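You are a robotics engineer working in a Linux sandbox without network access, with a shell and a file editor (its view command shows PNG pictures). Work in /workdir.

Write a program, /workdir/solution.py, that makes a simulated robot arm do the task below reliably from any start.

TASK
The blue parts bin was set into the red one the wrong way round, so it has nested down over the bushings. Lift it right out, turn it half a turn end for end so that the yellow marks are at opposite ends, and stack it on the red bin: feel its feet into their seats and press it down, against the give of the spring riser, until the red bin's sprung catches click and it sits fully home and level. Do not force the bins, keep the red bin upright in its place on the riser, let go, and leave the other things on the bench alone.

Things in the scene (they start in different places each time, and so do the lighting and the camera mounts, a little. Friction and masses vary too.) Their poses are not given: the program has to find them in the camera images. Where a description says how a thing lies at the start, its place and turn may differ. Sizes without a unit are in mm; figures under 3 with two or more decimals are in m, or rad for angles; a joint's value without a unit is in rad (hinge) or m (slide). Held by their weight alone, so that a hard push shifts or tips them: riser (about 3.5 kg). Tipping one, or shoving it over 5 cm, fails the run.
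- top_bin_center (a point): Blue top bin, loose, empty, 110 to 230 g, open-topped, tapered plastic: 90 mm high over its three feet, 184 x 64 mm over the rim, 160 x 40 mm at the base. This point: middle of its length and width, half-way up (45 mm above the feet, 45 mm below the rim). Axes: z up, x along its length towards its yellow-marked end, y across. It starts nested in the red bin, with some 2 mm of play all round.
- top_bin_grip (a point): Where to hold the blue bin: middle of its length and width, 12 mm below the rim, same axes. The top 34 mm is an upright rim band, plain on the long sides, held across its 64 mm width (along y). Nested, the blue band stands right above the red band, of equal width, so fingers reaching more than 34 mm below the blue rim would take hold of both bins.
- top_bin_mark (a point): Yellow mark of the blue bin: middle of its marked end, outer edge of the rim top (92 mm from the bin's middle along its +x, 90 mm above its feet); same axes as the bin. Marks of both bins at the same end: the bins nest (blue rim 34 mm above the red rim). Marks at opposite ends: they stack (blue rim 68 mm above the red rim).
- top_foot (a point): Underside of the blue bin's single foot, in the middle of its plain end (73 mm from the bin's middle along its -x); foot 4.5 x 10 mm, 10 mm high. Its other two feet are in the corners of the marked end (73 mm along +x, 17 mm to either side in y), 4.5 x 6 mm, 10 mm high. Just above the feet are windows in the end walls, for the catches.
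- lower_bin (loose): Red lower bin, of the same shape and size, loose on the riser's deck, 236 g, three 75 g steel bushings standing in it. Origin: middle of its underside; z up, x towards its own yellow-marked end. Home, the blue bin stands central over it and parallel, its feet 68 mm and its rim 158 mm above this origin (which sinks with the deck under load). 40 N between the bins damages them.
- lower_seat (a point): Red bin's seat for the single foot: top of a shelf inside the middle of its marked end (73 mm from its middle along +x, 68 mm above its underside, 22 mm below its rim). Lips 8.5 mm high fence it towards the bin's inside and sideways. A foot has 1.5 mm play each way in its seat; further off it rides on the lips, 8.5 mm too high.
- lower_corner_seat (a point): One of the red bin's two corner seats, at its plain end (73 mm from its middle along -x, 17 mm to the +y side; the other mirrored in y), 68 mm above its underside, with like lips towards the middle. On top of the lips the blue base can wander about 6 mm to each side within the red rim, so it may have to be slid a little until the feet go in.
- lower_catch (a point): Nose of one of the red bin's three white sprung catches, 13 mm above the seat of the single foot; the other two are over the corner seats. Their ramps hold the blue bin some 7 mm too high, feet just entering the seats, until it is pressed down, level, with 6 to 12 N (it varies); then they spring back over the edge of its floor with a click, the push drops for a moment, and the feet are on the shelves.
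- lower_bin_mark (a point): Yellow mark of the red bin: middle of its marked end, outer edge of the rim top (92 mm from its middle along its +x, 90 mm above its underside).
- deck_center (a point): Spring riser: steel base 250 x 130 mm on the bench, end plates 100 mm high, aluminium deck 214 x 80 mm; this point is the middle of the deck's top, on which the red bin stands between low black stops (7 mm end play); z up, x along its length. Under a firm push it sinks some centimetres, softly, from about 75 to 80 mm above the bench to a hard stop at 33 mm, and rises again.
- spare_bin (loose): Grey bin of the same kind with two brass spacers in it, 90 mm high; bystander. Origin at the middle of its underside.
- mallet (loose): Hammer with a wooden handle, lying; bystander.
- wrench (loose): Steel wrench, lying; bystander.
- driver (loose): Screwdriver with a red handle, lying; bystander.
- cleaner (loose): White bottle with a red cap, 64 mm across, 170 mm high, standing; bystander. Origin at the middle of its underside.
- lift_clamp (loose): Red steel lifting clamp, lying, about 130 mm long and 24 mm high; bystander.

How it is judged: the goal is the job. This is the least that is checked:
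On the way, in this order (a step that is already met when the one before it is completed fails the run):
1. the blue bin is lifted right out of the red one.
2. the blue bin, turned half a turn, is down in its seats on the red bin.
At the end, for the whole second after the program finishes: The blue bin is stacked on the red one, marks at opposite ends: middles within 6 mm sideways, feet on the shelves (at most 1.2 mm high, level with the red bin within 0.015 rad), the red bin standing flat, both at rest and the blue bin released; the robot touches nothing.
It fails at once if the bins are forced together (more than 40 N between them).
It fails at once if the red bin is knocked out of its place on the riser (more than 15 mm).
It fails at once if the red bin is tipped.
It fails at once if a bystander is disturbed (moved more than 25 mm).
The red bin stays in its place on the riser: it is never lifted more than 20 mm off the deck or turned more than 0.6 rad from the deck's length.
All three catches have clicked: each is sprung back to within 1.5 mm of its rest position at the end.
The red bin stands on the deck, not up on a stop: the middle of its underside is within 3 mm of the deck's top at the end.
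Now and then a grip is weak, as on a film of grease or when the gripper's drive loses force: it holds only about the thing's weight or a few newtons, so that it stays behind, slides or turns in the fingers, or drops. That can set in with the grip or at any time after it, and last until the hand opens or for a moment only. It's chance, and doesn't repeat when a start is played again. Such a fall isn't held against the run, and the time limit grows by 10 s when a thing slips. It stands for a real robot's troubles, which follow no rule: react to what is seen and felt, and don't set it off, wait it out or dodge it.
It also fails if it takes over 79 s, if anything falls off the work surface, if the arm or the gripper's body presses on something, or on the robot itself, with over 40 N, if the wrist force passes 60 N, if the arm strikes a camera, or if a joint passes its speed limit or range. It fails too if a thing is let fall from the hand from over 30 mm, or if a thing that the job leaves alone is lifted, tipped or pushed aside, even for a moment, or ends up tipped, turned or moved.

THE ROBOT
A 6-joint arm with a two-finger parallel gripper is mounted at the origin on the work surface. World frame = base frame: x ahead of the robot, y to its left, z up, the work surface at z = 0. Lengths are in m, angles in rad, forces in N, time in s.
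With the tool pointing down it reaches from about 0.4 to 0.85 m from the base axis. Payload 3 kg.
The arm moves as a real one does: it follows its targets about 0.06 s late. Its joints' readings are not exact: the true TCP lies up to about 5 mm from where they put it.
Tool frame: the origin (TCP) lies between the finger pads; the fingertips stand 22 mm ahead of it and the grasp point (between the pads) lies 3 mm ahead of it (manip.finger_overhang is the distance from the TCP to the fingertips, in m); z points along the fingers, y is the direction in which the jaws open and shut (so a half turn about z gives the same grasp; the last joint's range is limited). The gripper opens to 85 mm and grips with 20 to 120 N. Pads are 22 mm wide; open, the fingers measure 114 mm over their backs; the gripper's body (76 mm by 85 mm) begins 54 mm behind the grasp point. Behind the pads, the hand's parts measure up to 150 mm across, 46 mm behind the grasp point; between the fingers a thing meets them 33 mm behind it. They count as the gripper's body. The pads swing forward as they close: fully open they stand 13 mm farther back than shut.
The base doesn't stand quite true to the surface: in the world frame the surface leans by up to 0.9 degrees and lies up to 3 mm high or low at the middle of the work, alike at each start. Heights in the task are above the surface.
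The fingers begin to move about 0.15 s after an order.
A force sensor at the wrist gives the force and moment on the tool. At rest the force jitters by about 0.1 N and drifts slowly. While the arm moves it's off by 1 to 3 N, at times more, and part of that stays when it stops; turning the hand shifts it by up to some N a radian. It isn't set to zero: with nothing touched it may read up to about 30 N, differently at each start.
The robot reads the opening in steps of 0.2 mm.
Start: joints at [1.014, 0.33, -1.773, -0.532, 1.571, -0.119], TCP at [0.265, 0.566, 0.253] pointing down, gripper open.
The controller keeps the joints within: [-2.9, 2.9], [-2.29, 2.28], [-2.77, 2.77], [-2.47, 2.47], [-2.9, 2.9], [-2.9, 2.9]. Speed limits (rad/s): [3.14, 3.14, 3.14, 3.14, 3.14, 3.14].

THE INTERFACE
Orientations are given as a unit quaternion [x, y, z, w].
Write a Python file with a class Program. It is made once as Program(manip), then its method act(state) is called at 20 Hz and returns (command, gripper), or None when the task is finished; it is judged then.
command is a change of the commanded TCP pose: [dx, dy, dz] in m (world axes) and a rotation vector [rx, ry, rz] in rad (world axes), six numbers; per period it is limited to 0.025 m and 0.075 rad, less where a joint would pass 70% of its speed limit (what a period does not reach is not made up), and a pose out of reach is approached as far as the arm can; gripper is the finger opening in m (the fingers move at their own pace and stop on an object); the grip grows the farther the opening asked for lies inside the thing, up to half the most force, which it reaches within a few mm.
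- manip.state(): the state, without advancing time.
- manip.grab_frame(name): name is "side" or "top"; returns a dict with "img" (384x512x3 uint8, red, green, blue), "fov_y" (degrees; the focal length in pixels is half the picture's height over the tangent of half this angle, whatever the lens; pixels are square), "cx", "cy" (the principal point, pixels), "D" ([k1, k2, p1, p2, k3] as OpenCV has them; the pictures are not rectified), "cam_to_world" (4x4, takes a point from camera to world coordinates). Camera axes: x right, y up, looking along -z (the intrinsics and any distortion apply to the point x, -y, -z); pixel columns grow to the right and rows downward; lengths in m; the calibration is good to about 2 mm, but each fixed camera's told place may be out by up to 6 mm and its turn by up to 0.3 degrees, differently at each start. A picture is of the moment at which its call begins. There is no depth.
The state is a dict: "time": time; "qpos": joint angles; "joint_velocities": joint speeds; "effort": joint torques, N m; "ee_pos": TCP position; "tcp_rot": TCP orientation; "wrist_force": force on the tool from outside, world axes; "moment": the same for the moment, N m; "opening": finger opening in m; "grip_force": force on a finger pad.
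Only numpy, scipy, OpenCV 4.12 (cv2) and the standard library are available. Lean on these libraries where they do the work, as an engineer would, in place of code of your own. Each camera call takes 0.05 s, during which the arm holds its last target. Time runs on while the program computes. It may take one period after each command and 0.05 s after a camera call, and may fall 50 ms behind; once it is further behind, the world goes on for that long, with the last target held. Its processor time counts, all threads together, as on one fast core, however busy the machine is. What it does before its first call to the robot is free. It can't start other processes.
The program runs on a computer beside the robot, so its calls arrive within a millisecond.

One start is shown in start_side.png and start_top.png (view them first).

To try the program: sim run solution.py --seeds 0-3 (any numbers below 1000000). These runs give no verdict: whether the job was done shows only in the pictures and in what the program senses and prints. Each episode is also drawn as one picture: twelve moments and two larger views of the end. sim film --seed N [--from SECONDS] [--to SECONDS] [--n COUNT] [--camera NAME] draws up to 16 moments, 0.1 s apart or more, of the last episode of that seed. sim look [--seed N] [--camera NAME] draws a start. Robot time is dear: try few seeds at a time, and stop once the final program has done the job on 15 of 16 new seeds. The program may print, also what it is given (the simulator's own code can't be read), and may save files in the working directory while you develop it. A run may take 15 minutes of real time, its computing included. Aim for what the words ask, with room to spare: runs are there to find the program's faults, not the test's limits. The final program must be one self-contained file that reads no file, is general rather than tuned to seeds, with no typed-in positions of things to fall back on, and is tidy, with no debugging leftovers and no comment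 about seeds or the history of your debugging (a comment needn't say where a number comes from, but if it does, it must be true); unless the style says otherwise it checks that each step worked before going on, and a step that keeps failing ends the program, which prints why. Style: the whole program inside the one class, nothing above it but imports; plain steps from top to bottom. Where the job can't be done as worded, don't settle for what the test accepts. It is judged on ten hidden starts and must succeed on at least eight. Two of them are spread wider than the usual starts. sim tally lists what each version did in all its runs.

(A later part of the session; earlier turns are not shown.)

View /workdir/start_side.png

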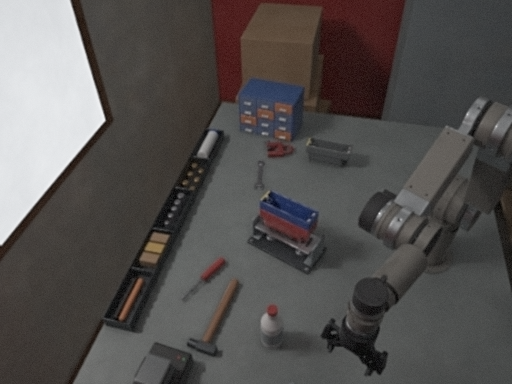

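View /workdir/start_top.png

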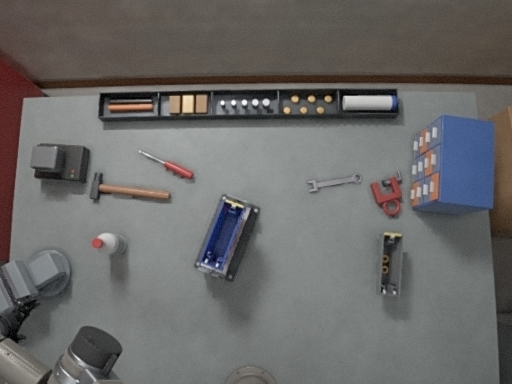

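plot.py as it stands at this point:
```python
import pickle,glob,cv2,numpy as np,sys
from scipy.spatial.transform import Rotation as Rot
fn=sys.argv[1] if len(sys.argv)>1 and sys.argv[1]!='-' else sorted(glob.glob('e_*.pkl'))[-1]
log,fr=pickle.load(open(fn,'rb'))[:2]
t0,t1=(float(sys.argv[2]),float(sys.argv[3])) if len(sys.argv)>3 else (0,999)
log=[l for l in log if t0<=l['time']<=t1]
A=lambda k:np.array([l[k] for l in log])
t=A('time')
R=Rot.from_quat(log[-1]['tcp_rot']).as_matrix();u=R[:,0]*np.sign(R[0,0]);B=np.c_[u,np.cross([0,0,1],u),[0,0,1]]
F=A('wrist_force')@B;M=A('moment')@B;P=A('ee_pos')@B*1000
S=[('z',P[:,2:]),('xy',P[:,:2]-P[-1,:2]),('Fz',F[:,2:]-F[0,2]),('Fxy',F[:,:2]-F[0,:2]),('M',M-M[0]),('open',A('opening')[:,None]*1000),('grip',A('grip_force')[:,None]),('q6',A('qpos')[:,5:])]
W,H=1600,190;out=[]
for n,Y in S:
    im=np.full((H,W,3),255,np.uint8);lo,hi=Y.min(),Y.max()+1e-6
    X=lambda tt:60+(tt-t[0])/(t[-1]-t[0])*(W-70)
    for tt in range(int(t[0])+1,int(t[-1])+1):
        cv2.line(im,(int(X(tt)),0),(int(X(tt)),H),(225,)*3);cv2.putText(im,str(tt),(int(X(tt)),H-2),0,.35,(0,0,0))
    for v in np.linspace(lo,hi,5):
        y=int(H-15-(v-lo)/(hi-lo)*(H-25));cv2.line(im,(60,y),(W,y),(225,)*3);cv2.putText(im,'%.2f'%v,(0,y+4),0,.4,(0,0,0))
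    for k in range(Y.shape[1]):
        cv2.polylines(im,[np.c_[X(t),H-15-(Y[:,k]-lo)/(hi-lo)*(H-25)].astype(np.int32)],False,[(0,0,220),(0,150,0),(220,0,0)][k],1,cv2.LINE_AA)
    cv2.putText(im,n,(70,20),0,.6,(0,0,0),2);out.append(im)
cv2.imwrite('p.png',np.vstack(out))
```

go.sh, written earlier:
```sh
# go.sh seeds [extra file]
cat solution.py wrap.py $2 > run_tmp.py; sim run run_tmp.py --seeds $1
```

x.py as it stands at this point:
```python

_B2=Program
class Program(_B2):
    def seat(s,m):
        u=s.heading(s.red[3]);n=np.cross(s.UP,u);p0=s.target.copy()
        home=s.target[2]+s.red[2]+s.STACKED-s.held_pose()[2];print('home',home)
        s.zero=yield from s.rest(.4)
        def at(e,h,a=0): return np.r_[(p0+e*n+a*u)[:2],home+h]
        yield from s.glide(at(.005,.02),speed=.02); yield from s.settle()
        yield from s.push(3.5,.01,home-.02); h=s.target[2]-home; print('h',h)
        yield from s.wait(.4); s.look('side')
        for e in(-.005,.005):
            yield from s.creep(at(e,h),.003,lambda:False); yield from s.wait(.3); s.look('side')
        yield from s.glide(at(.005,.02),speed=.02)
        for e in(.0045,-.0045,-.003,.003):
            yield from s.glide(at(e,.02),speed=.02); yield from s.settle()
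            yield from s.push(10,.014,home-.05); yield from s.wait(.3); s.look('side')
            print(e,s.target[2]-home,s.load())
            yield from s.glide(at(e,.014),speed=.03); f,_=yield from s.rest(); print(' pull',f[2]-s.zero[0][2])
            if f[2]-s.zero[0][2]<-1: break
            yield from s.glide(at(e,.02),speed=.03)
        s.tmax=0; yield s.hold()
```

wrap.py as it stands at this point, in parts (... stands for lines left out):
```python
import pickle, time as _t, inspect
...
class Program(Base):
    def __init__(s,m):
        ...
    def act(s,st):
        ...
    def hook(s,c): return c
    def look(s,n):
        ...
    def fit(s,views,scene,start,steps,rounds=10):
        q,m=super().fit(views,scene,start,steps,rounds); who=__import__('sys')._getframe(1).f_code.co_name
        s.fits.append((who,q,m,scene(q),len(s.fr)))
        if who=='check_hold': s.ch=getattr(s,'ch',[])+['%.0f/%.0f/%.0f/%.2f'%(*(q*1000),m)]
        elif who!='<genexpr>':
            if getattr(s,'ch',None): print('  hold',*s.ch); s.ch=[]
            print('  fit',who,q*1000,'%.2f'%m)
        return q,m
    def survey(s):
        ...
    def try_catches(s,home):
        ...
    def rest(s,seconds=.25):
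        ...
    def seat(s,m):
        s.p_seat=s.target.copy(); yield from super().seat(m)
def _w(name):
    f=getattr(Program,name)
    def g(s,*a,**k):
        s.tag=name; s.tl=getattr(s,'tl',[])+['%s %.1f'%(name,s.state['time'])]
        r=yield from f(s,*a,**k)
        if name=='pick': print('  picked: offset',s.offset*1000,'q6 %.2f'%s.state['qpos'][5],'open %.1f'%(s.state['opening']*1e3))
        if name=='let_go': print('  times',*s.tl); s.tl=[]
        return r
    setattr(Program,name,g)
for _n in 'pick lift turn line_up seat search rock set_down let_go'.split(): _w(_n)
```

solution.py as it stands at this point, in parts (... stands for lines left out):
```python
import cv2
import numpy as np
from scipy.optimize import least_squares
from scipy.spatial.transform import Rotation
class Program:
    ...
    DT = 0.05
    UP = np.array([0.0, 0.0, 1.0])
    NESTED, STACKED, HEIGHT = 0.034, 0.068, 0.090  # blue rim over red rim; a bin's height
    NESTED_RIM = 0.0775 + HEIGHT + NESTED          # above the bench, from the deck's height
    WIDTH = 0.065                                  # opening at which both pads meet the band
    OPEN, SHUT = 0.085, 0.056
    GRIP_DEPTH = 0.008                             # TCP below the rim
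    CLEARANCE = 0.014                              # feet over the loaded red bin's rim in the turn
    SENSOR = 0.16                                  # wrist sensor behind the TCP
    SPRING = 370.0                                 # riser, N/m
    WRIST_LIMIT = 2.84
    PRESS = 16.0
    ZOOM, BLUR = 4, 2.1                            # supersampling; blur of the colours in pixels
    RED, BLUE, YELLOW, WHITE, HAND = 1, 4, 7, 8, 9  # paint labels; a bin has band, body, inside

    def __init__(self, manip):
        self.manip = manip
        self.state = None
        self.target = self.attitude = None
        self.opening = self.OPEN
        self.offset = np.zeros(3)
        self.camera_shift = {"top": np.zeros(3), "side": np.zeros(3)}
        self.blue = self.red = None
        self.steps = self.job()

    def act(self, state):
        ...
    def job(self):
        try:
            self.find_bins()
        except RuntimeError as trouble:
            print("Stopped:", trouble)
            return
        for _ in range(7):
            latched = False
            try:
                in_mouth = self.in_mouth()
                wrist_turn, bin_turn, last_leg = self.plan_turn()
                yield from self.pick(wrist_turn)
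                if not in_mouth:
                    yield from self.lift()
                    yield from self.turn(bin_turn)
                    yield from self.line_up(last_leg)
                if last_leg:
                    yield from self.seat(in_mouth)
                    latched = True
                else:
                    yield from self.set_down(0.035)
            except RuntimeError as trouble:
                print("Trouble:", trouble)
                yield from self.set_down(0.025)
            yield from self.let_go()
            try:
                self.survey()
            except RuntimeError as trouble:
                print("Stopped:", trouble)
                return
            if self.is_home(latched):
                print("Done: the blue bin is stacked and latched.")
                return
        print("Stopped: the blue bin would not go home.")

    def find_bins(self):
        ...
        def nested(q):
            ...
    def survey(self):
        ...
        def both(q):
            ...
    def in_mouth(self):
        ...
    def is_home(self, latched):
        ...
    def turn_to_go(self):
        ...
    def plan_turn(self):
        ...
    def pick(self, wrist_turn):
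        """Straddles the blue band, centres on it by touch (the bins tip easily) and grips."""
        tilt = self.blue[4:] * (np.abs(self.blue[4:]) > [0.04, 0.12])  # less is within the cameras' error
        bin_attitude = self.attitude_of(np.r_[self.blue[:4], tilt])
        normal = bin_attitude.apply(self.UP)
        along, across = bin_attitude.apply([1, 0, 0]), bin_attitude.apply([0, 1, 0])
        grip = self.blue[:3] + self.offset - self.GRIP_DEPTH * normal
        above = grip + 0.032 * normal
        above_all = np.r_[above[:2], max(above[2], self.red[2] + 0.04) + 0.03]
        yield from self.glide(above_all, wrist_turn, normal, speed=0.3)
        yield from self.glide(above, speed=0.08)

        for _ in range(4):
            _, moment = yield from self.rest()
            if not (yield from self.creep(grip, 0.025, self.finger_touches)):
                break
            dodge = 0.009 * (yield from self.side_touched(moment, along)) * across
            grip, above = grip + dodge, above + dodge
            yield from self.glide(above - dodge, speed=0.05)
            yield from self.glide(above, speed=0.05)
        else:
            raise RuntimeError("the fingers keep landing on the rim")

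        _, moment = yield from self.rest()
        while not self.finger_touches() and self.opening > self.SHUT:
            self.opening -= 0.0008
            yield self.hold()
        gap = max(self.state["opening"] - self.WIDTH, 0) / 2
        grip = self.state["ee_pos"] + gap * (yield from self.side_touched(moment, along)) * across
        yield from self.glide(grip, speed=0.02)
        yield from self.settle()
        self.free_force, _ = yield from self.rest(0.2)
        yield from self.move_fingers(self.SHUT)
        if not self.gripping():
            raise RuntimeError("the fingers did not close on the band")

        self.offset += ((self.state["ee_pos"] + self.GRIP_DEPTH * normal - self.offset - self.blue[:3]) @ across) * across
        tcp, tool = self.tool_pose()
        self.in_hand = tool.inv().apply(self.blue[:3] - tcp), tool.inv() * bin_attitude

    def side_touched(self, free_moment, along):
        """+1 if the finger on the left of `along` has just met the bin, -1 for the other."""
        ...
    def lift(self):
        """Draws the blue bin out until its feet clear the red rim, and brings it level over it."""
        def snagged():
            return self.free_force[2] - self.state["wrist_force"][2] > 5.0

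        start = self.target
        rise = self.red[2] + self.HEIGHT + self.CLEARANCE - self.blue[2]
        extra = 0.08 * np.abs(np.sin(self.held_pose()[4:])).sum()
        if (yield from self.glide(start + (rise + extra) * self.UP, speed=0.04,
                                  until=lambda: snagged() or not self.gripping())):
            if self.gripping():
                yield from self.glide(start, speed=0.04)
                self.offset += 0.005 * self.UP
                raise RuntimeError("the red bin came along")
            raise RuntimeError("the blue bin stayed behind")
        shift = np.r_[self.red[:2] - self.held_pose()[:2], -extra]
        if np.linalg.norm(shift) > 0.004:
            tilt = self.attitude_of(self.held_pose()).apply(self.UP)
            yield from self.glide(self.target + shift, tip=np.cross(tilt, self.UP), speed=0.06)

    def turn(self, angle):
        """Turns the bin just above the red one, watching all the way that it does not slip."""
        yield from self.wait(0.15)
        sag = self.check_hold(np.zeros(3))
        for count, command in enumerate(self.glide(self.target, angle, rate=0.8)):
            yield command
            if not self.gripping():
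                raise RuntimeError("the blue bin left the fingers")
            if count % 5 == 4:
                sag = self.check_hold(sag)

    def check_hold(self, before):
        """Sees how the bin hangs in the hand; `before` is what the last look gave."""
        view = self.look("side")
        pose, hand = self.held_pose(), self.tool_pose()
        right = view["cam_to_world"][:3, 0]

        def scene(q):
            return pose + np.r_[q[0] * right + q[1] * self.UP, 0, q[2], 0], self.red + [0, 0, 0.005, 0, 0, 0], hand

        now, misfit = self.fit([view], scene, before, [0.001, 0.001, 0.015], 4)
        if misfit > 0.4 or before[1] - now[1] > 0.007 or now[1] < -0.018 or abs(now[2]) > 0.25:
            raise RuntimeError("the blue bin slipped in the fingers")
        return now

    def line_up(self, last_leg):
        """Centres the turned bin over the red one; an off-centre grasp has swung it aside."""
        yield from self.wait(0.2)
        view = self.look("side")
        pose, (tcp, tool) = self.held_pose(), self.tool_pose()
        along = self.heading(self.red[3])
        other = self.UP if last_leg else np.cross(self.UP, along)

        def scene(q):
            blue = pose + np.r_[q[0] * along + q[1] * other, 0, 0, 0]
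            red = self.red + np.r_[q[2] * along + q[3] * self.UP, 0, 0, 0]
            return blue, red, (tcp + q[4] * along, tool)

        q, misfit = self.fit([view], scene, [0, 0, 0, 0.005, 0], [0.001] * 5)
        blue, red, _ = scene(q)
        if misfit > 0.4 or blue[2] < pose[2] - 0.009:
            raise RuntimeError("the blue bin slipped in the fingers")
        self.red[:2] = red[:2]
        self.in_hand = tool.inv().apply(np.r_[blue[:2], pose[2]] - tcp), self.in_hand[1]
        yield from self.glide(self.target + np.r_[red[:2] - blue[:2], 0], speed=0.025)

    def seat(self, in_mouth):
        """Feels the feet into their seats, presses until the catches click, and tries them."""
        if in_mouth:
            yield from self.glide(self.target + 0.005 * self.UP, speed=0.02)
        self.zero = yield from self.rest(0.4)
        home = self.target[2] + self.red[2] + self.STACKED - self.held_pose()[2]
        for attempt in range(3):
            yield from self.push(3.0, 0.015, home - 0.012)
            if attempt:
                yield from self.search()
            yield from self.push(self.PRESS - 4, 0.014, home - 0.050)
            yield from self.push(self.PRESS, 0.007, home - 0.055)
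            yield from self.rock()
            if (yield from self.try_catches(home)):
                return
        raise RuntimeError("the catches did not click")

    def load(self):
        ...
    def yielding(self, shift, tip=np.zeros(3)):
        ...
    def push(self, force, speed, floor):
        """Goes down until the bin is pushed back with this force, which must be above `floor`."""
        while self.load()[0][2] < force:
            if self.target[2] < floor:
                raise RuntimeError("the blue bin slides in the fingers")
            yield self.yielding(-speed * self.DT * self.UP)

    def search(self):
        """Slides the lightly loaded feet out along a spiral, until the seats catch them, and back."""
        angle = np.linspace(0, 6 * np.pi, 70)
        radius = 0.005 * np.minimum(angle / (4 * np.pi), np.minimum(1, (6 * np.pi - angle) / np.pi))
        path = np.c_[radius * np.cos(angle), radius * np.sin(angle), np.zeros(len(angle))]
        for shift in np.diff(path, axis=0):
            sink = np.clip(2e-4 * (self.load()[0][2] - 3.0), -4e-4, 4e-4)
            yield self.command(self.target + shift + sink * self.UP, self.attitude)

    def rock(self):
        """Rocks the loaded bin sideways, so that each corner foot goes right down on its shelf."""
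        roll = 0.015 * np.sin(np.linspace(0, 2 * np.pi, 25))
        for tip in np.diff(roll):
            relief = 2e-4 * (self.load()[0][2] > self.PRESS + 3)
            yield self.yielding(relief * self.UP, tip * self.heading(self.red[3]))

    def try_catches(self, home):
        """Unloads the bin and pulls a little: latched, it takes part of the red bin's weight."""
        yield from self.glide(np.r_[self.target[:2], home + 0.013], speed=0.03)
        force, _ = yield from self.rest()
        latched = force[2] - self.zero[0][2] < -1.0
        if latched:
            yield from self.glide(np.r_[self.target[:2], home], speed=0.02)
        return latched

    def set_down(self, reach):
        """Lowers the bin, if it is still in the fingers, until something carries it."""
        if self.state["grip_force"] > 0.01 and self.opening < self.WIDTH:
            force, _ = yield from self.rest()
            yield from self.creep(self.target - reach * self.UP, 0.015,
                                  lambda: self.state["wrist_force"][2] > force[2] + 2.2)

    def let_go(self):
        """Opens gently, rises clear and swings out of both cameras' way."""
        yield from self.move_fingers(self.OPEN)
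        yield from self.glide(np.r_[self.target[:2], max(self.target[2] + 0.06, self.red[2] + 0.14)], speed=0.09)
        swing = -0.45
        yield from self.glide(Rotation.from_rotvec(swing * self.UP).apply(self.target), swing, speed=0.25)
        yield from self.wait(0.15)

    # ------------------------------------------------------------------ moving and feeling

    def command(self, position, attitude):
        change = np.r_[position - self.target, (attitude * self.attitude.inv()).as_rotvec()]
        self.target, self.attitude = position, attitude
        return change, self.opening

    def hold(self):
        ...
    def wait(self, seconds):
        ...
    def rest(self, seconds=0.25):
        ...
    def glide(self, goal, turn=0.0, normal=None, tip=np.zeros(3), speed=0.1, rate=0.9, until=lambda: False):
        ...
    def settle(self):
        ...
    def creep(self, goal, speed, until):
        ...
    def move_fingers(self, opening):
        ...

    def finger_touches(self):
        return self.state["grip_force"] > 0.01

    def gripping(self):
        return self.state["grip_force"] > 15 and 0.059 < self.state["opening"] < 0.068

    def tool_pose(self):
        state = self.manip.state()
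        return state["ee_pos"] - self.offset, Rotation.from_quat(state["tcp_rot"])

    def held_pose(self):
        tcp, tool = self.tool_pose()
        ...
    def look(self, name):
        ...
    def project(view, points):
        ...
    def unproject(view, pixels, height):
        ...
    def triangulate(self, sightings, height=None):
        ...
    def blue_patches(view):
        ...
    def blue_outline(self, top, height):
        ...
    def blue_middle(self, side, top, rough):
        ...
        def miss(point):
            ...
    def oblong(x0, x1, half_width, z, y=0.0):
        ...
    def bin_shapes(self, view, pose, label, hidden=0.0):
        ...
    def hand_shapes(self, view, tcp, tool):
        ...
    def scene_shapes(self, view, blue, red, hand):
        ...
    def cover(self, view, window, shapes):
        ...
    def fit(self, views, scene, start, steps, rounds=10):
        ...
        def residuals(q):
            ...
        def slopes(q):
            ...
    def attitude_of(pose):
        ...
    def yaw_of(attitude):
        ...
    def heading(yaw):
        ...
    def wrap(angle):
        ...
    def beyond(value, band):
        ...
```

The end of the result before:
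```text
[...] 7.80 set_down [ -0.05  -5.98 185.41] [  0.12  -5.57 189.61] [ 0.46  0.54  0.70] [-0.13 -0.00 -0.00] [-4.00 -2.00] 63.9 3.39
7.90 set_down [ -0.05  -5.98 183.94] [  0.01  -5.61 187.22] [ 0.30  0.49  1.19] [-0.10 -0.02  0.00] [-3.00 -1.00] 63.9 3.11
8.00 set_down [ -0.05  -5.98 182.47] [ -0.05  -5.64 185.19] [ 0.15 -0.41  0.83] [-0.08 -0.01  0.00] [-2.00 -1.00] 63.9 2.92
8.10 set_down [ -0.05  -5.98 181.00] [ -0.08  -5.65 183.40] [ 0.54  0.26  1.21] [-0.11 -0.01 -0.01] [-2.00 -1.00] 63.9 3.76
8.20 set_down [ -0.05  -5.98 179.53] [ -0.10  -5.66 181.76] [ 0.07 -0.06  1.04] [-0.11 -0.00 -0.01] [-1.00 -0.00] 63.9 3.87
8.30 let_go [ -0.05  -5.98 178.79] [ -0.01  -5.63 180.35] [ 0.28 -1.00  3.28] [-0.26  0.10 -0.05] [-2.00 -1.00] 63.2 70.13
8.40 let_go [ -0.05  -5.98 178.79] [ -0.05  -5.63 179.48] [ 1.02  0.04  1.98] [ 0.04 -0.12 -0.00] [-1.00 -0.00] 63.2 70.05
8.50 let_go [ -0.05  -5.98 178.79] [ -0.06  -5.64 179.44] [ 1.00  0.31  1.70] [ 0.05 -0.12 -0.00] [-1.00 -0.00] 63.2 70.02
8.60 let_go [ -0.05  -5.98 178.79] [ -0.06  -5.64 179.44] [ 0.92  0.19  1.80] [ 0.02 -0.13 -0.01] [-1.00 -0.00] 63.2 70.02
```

```bash
cd /workdir; python3 - <<'E'
import pickle,glob,numpy as np
for fn in sorted(glob.glob('e_*.pkl'))[-2:]:
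    log=pickle.load(open(fn,'rb'))[0]
    M=np.array([l['moment'] for l in log]);tag=np.array([l['tag']=='turn' for l in log])
    for k in(1,2,3):
        d=M[k:]-M[:-k];d2=d[tag[k:]&tag[:-k]];print(k,np.abs(d2).max(0),np.linalg.norm(d2,axis=1).max())
s=open('solution.py').read()
def rep(a,b):
    global s
    assert s.count(a)==1,a
    s=s.replace(a,b)
def between(a,b,new):
    global s
    i=s.index(a);j=s.index(b,i);s=s[:i]+new+s[j:]
rep("    SPRING = 370.0                                 # riser, N/m\n","    WEIGHT = 1.7                                   # blue bin, mid-range\n")
rep("CLEARANCE = 0.014","CLEARANCE = 0.015")
rep("        self.blue = self.red = None\n","        self.blue = self.red = self.red_seen = self.in_hand = None\n        self.free = self.zero = None                # force and moment: empty hand; bin hanging\n        self.aloft = False\n")
rep('''                    yield from self.line_up(last_leg)
                if last_leg:
                    yield from self.seat(in_mouth)
                    latched = True
                else:
                    yield from self.set_down(0.035)
            except RuntimeError as trouble:
                print("Trouble:", trouble)
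                yield from self.set_down(0.025)
''','''                    yield from self.line_up(last_leg)
                if last_leg:
                    yield from self.seat()
                    latched = True
            except RuntimeError as trouble:
                print("Trouble:", trouble)
            yield from self.set_down()
''')
rep("> [0.04, 0.12]","> [0.04, 0.09]")
between("        self.free_force, _ = yield","        self.offset += ((",'''        self.free = yield from self.rest(0.2)
        self.zero = self.free - [self.WEIGHT * self.UP, np.zeros(3)]
        for _ in range(3):
            yield from self.move_fingers(self.SHUT)
            if self.gripping():
                break
            print("Trouble: no firm grip, gripping again")
            yield from self.move_fingers(self.WIDTH + 0.010)
        else:
            raise RuntimeError("the fingers do not hold the band")

''')
rep("self.free_force[2] - self.state","self.free[0][2] - self.state")
rep('''        extra = 0.08 * np.abs(np.sin(self.held_pose()[4:])).sum()
''','''        extra = np.abs(np.sin(self.held_pose()[4:])) @ [0.08, 0.02]
        self.aloft = True
''')
rep('''                self.offset += 0.005 * self.UP
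''','''                self.aloft = False
                self.offset += 0.005 * self.UP
''')
rep('''raise RuntimeError("the blue bin stayed behind")''','''raise RuntimeError("the grip gave way in the lift")''')
between("    def turn(self","    def line_up",'''    def turn(self, angle):
        """Turns the bin just above the red one, watching and feeling that it does not slip."""
        yield from self.wait(0.15)
        sag = self.check_hold(np.zeros(2), 0.010)
        self.in_hand[0] += self.attitude.inv().apply(sag[1] * self.UP)
        sag[1] = 0
        moments = []
        for count, command in enumerate(self.glide(self.target, angle, rate=0.8)):
            yield command
            moments.append(self.state["moment"])
            if not self.gripping():
                raise RuntimeError("the grip gave way in the turn")
            if count > 2 and np.linalg.norm(moments[-1] - moments[-3]) > 0.2:
                raise RuntimeError("the blue bin struck something in the turn")
            if count % 5 == 4:
                sag = self.check_hold(sag, 0.007)

    def check_hold(self, before, allowed_drop):
        """How far the bin hangs to the right of and above its place in the hand, as pictured."""
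        view = self.look("side")
        pose, hand = self.held_pose(), self.tool_pose()
        right = view["cam_to_world"][:3, 0]
        side_on = abs(self.heading(pose[3]) @ right) > 0.7  # only then does its pitch show

        def scene(q):
            blue = pose + np.r_[q[0] * right + q[1] * self.UP, 0, q[2:].sum(), 0]
            return blue, self.red + np.r_[0.003 * self.UP, 0, 0, 0], hand

        steps = [0.001, 0.001] + side_on * [0.015]
        now, misfit = self.fit([view], scene, np.r_[before, 0][:len(steps)], steps, 4)
        if misfit > 0.4 or before[1] - now[1] > allowed_drop or now[1] < -0.015 or abs(now[2:].sum()) > 0.13:
            raise RuntimeError("the blue bin slipped in the fingers")
        return now[:2]

''')
rep("self.in_hand = tool.inv().apply(self.blue[:3] - tcp), tool.inv() * bin_attitude","self.in_hand = [tool.inv().apply(self.blue[:3] - tcp), tool.inv() * bin_attitude]")
rep("self.in_hand = tool.inv().apply(np.r_[blue[:2], pose[2]] - tcp), self.in_hand[1]","self.in_hand[0] = tool.inv().apply(blue[:3] - tcp)")
rep("blue[2] < pose[2] - 0.009","blue[2] < pose[2] - 0.007")
between("    def seat(self","    def load(",'''    def seat(self):
        """Feels the feet into their seats, presses until the catches click, and tries them."""
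        home = self.target[2] + self.red[2] + self.STACKED - self.held_pose()[2]
        for attempt in range(4):
            placed_by_feel = self.aloft
            if self.aloft:
                yield from self.centre_in_mouth(home + 0.018)
            self.aloft = False
            yield from self.push(3.5, 0.016, home - 0.015)
            if attempt or not placed_by_feel:
                yield from self.search()
            yield from self.push(self.PRESS - 3, 0.016, home - 0.052)
            yield from self.push(self.PRESS, 0.008, home - 0.058)
            yield from self.rock()
            level = abs(self.held_pose()[4]) < 0.035
            if (yield from self.try_catches(home)) and level:
                return
            print("Trouble: the catches have not all clicked")
        raise RuntimeError("the feet do not find their seats")

    def centre_in_mouth(self, height):
        """Lowers the feet just inside the red rim, feels for both side walls and goes midway."""
        along = self.heading(self.red[3])
        across = np.cross(self.UP, along)
        to_feet = [0, 0, self.HEIGHT - self.GRIP_DEPTH]
        above = np.r_[self.target[:2], max(self.target[2], height + 0.010)]
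        for aside in (0, 0.005, -0.005):
            yield from self.glide(above + aside * across, speed=0.03)
            yield from self.settle()
            self.zero = yield from self.rest()
            yield from self.glide(np.r_[self.target[:2], height], speed=0.025)
            force, _ = yield from self.rest()
            if force[2] - self.zero[0][2] < 1.5:
                break
            yield from self.glide(np.r_[self.target[:2], above[2]], speed=0.03)
        else:
            raise RuntimeError("the feet land on the red rim")

        def shove():
            self.require_grip()
            return (self.state["moment"] - self.zero[1]) @ along

        first, walls = np.copysign(1, shove()), []
        for side in (first, -first):
            if not (yield from self.creep(self.target + side * 0.022 * across, 0.010, lambda: side * shove() < -0.06)):
                raise RuntimeError("the feet find no wall")
            walls.append(self.state["ee_pos"] + Rotation.from_quat(self.state["tcp_rot"]).apply(to_feet))
        miss = (np.mean(walls, axis=0) - self.attitude.apply(to_feet) - self.target) @ across
        yield from self.glide(self.target + miss * across, speed=0.02)
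        yield from self.settle()

''')
rep('''        if not self.gripping():
            raise RuntimeError("the grip gave way")
''','''        self.require_grip()
''')
rep('''            if not self.gripping():
                raise RuntimeError("the grip gave way in the turn")
''','''            self.require_grip()
''')
rep('''    def tool_pose''','''    def require_grip(self):
        if not self.gripping():
            raise RuntimeError("the grip gave way")

    def tool_pose''')
between("    def search(self","    def rock(",'''    def search(self):
        """Slides the single foot along a spiral, lightly loaded, pivoting on the corner feet.

        Sliding the whole bin sideways would only rock the red one along with it.
        """
        along = self.heading(self.red[3])
        across = np.cross(self.UP, along)
        angle = np.linspace(0, 6 * np.pi, 80)
        radius = np.interp(angle, [0, 4 * np.pi, 5 * np.pi, 6 * np.pi], [0, 1, 1, 0])
        path = np.c_[0.004 * radius * np.cos(angle), 0.006 * radius * np.sin(angle)]
        for ahead, aside in np.diff(path, axis=0):
            self.require_grip()
            rise = np.clip(1e-4 * (self.load()[0][2] - 3.5), -3e-4, 3e-4)
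            yield self.command(self.target + ahead * along + aside / 2 * across + rise * self.UP,
                               Rotation.from_rotvec(aside / 0.146 * self.UP) * self.attitude)

''')
between("    def try_catches(self","    def let_go(",'''    def try_catches(self, home):
        """Unloads the bin and pulls a little: latched, it takes part of the red bin's weight."""
        yield from self.glide(np.r_[self.target[:2], home + 0.003], speed=0.028)
        yield from self.creep(np.r_[self.target[:2], home + 0.017], 0.012, lambda: self.load()[0][2] < -2.8)
        force, _ = yield from self.rest()
        self.require_grip()
        self.aloft = force[2] - self.zero[0][2] > -1.3
        if not self.aloft:
            yield from self.glide(np.r_[self.target[:2], home], speed=0.02)
        return not self.aloft

    def set_down(self):
        """Brings the bin to where it just rests on what is under it, neither hanging nor pressed."""
        if self.opening > self.WIDTH or not self.finger_touches():
            return
        force, _ = yield from self.rest()
        if force[2] > self.free[0][2] + 2.5:
            yield from self.creep(self.target + 0.06 * self.UP, 0.02,
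                                  lambda: self.state["wrist_force"][2] < self.free[0][2])
        elif self.aloft:
            room = self.held_pose()[2] - self.red[2] - self.NESTED
            yield from self.creep(self.target - room * self.UP, 0.018,
                                  lambda: self.state["wrist_force"][2] > force[2] + 2.2)
        self.aloft = False

''')
open('solution.py','w').write(s)
w=open('wrap.py').read()
w=w.replace("def seat(s,m):","def seat(s):").replace("super().seat(m)","super().seat()").replace("'%.0f/%.0f/%.0f/%.2f'%(*(q*1000),m)","'/'.join('%.0f'%x for x in np.r_[q*1000,m*100])").replace("seat search","seat centre_in_mouth try_catches search")
w+='''
_c=Program.creep
def _creep(s,goal,speed,until):
    who=__import__('sys')._getframe(1).f_code.co_name
    r=yield from _c(s,goal,speed,until)
    if who=='centre_in_mouth': print('  wall',r,'%.1f'%((s.state['ee_pos']-s.p_seat)@np.cross(s.UP,s.heading(s.red[3]))*1e3))
    if who=='pick' and r: print('  rim landing z %.1f (vision %.1f)'%(s.state['ee_pos'][2]*1e3-9,s.blue[2]*1e3))
    return r
Program.creep=_creep
'''
open('wrap.py','w').write(w)
E
(cat off.py; echo "OFF=(0.004,0.003,0)") > x.py; sh go.sh 3 x.py; python3 plot.py - 12 80
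```

View /workdir/p.png

```text
1 [0.03784654 0.03921499 0.05806238] 0.05957256846741982
2 [0.03471905 0.03994443 0.07151936] 0.07257064175331895
3 [0.03919279 0.05128534 0.09702902] 0.09875939531102104
1 [0.03900683 0.03441656 0.03994839] 0.047851650219092365
2 [0.05041609 0.04975599 0.047089  ] 0.05602053441904493
3 [0.06584142 0.06451034 0.05094905] 0.0773037240886453
seed 3: stopped at 10.23 s: the program stopped with an error, or used up its computing time (10.23 s, 0.08 s of it while the program computed)
  peaks (forces smoothed over 0.04 s; joint_speed as a share of its limit): {'wrist_N': 2.08, 'joint_speed': 0.3}
  printed:
    Traceback (most recent call last):
      File "/workdir/run_tmp.py", line 677, in act
        c=super().act(st)
      File "/workdir/run_tmp.py", line 47, in act
        return next(self.steps, None)
      File "/workdir/run_tmp.py", line 65, in job
        yield from self.turn(bin_turn)
      File "/workdir/run_tmp.py", line 714, in g
        r=yield from f(s,*a,**k)
          ^^^^^^^^^^^^^^^^^^^^^^
      File "/workdir/run_tmp.py", line 237, in turn
        sag = self.check_hold(np.zeros(2), 0.010)
      File "/workdir/run_tmp.py", line 261, in check_hold
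        steps = [0.001, 0.001] + side_on * [0.015]
                                 ~~~~~~~~^~~~~~~~~
    TypeError: can't multiply sequence by non-int of type 'numpy.bool'
      fit find_bins [578.1 -25.6 429.2] 0.09
      picked: offset [-0.7  1.6  0. ] q6 -0.60 open 62.8
seed 3 drawn, picture: /workdir/pics/film_10_3.png
1 run
```

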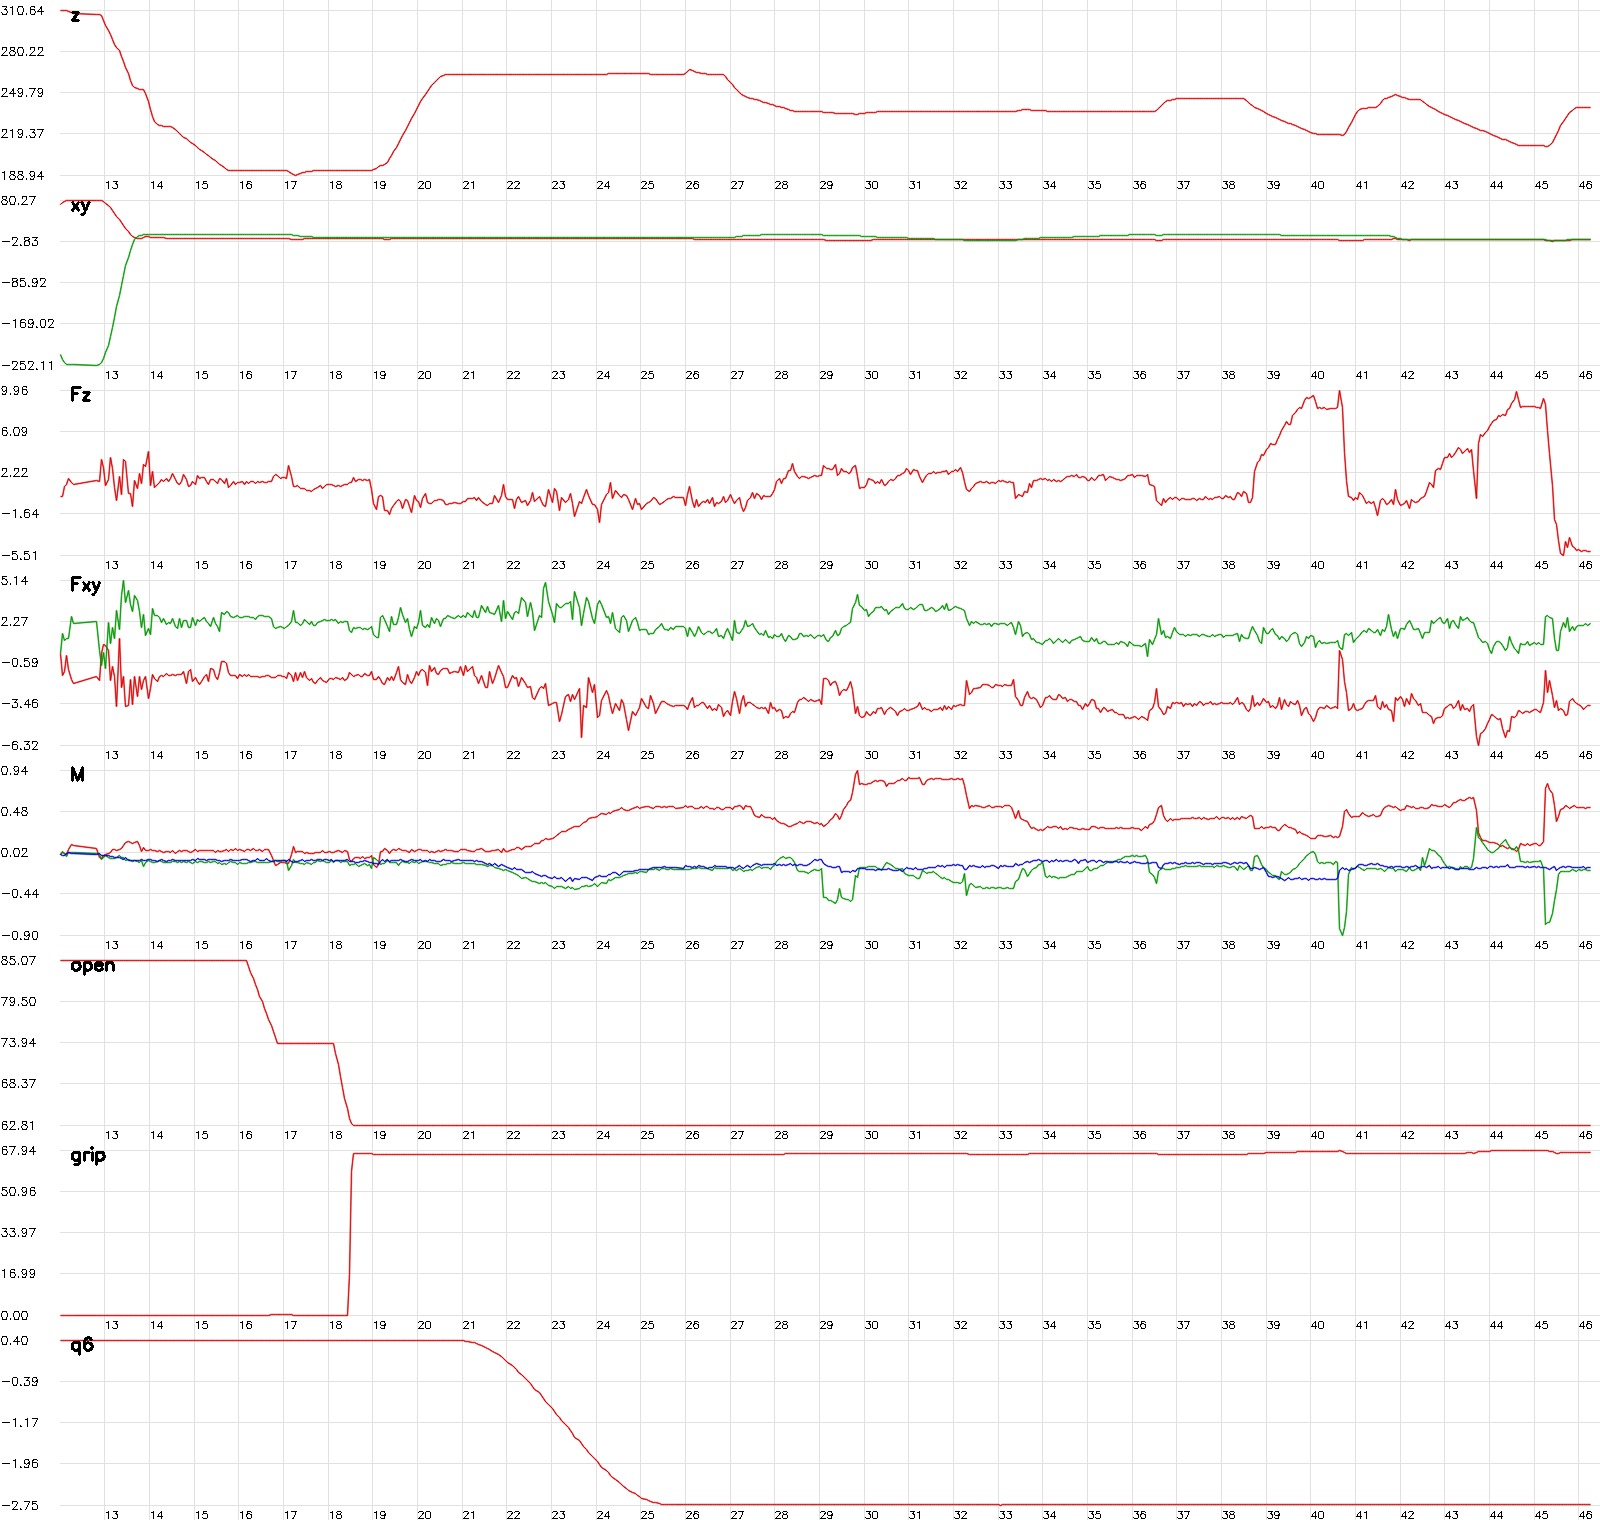

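```bash
cd /workdir; sed -i 's/steps = \[0.001, 0.001\] + side_on \* \[0.015\]/steps = [0.001, 0.001, 0.015] if side_on else [0.001, 0.001]/; s/moments\[-3\]) > 0.2:/moments[-3]) > 0.15:/' solution.py; sh go.sh 3 x.py; python3 plot.py - 14 80
```

View /workdir/p.png

```text
seed 3: ran (34.44 s, 0.69 s of it while the program computed)
  peaks (forces smoothed over 0.04 s; joint_speed as a share of its limit): {'wrist_N': 15.77, 'joint_speed': 0.41}
  printed:
      fit find_bins [578.1 -25.6 429.5] 0.09
      picked: offset [-0.7  1.6  0. ] q6 -0.60 open 62.8
      hold -1/-3/-57/26 -0/-0/-57/25 -0/-1/-50/24 -0/-0/-13/19 -1/-1/-0/17 -3/1/57/17 -3/0/79/22 4/-3/23 4/-3/26 2/0/27 -5/0/35 -8/-2/35 -12/-2/-59/28 -10/-1/-12/23 -8/0/14/23 -6/-0/45/22
      fit line_up [ 7.4  1.3  0.3  2.4 -0.6] 0.23
      wall True -9.8
      wall True 5.3
      pull F [ 0.1 -0.5 -1.6] Mc(cNm) [ 6.4 -8.9 -0.4] tilt(mrad) [-8.  -3.7] moved [  0.4  -0.7 -29.1]
      times pick 0.0 lift 8.3 turn 10.1 line_up 15.0 seat 16.2 centre_in_mouth 16.2 rock 25.3 try_catches 26.5 set_down 28.9 let_go 29.2
      fit survey [ 578.9  -22.3  234.8 3574.    19.5   34.1    3.2   -3.4] 0.16
      survey: along -1.7 across 2.2 dz 70.6 (vs rest 67.2) togo -0.002 pitch 0.020 roll 0.034
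    Done: the blue bin is stacked and latched.
seed 3 drawn, picture: /workdir/pics/film_11_3.png
1 run
```

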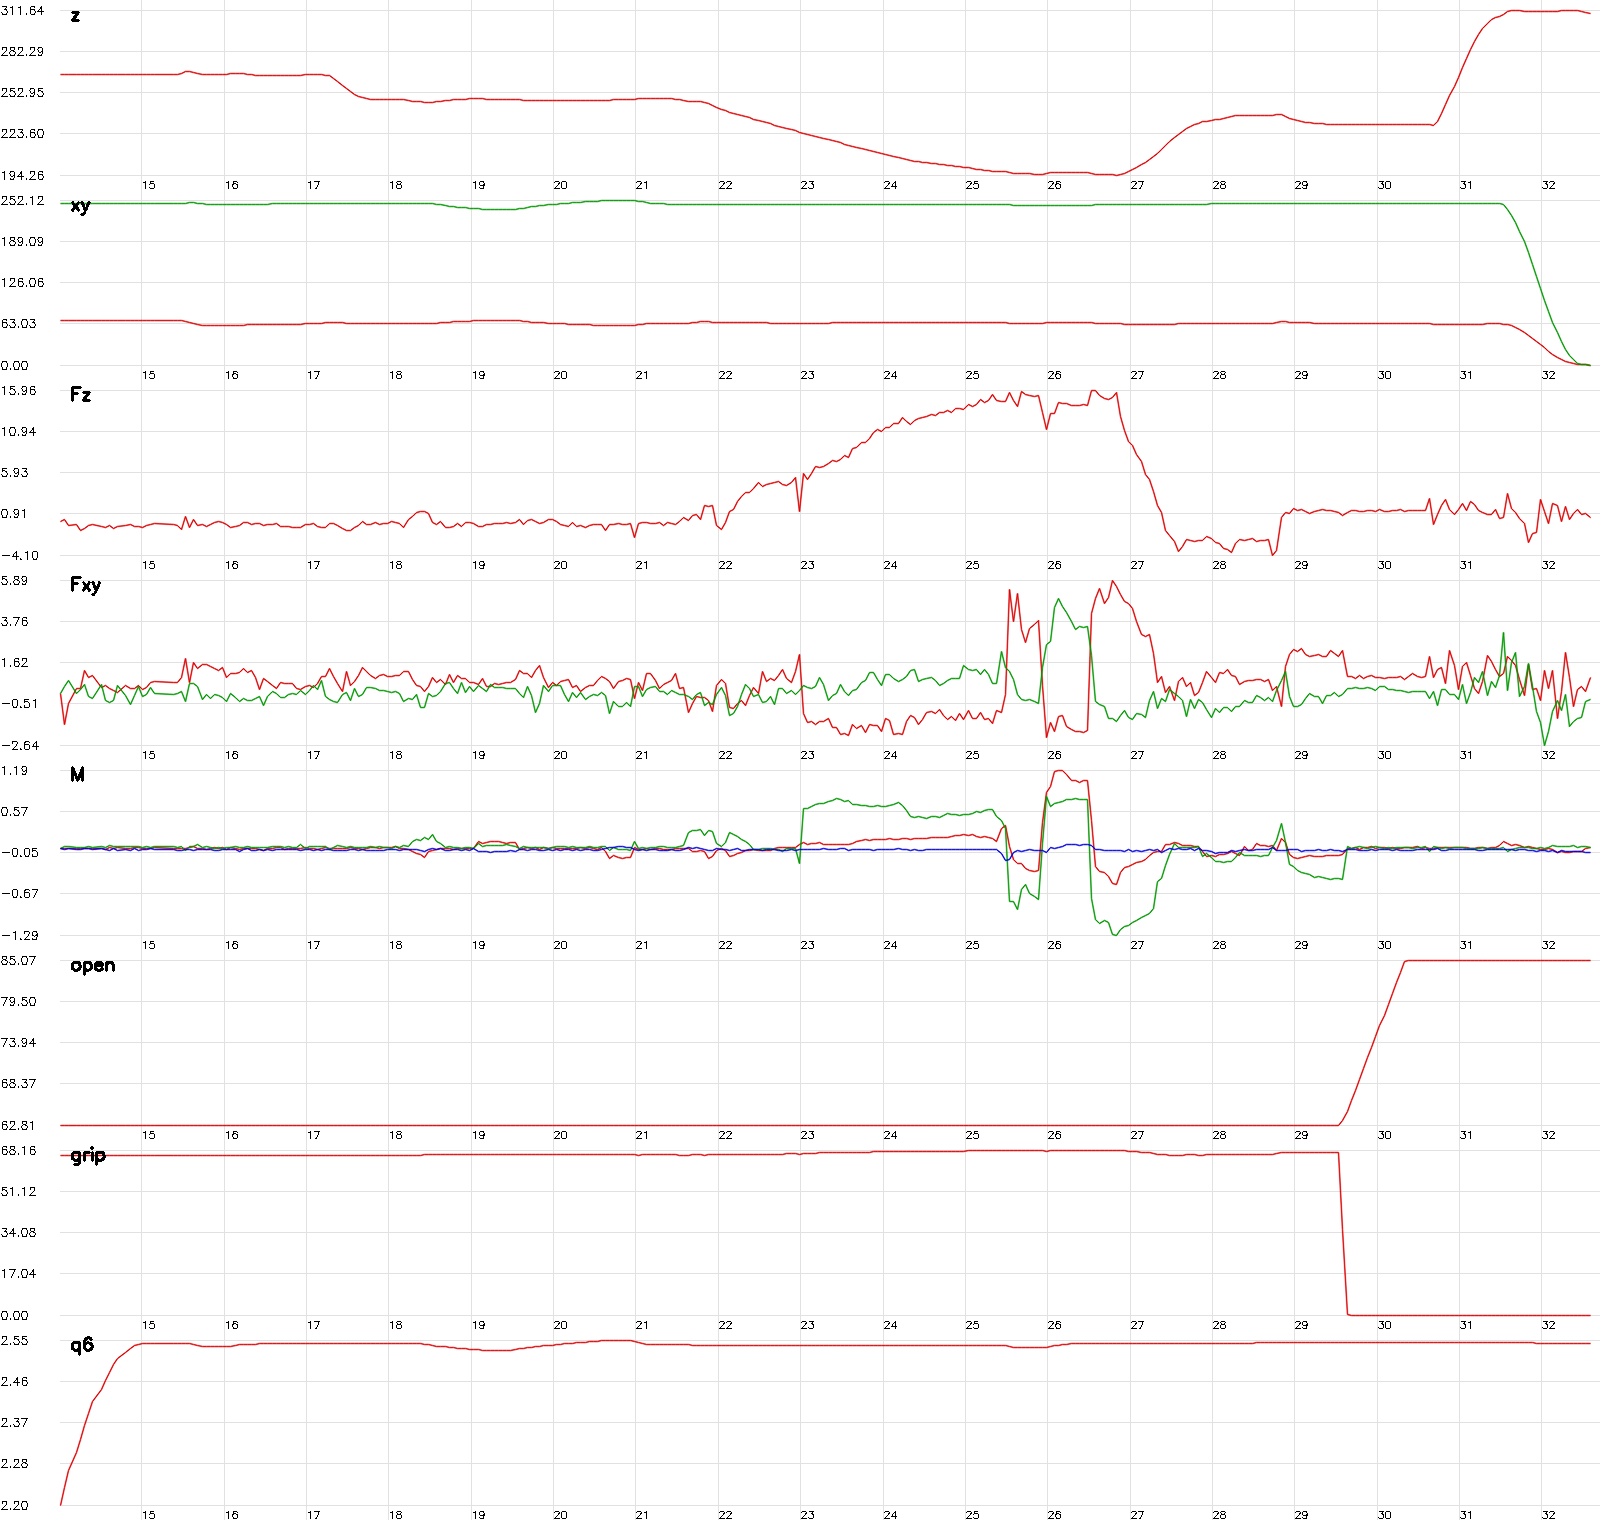

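```bash
cd /workdir; cat > resid.py <<'E'
import pickle,glob,sys,cv2,numpy as np
from solution import Program
P=Program(None)
fn=sys.argv[1] if sys.argv[1]!='-' else sorted(glob.glob('e_*.pkl'))[-1]
log,fr,fits=pickle.load(open(fn,'rb'))
T=[]
sel=[f for f in fits if f[0]!='<genexpr>']
for i in eval(sys.argv[2]):
    who,q,m,sc,k=sel[i]
    v=fr[k-1][1]['side'];im=v['img'].astype(np.float32);C=im[...,[2,0]]-im[...,1:2]
    c=P.project(v,sc[0][:3]-[0,0,.05])[0].astype(int);w=np.r_[c-45,c+45]
    sh=P.scene_shapes(v,*sc)
    B=P.cover(v,w,sh).reshape(-1,10);Y=C[w[1]:w[3],w[0]:w[2]].reshape(-1,2)
    R=(B@np.linalg.lstsq(B,Y,rcond=1e-4)[0]-Y).reshape(90,90,2)
    big=cv2.convertScaleAbs(cv2.resize(v['img'][w[1]:w[3],w[0]:w[2],::-1],None,fx=5,fy=5,interpolation=cv2.INTER_CUBIC),alpha=1.5);o=big.copy()
    for tag,p in sh:
        cv2.polylines(o,[cv2.convexHull(((P.project(v,p)-w[:2]+.5)*5).astype(np.int32))],True,(0,255,0) if tag==9 else (255,255,255),1)
    g=lambda a:cv2.resize(np.dstack([np.clip(a*4+128,0,255).astype(np.uint8)]*3),None,fx=5,fy=5,interpolation=0)
    T.append(np.hstack([big,o,g(R[...,0]),g(R[...,1])]))
cv2.imwrite('c.png',np.vstack(T))
E
python3 resid.py - "[1,11,-2,-1]"
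```

View /workdir/c.png

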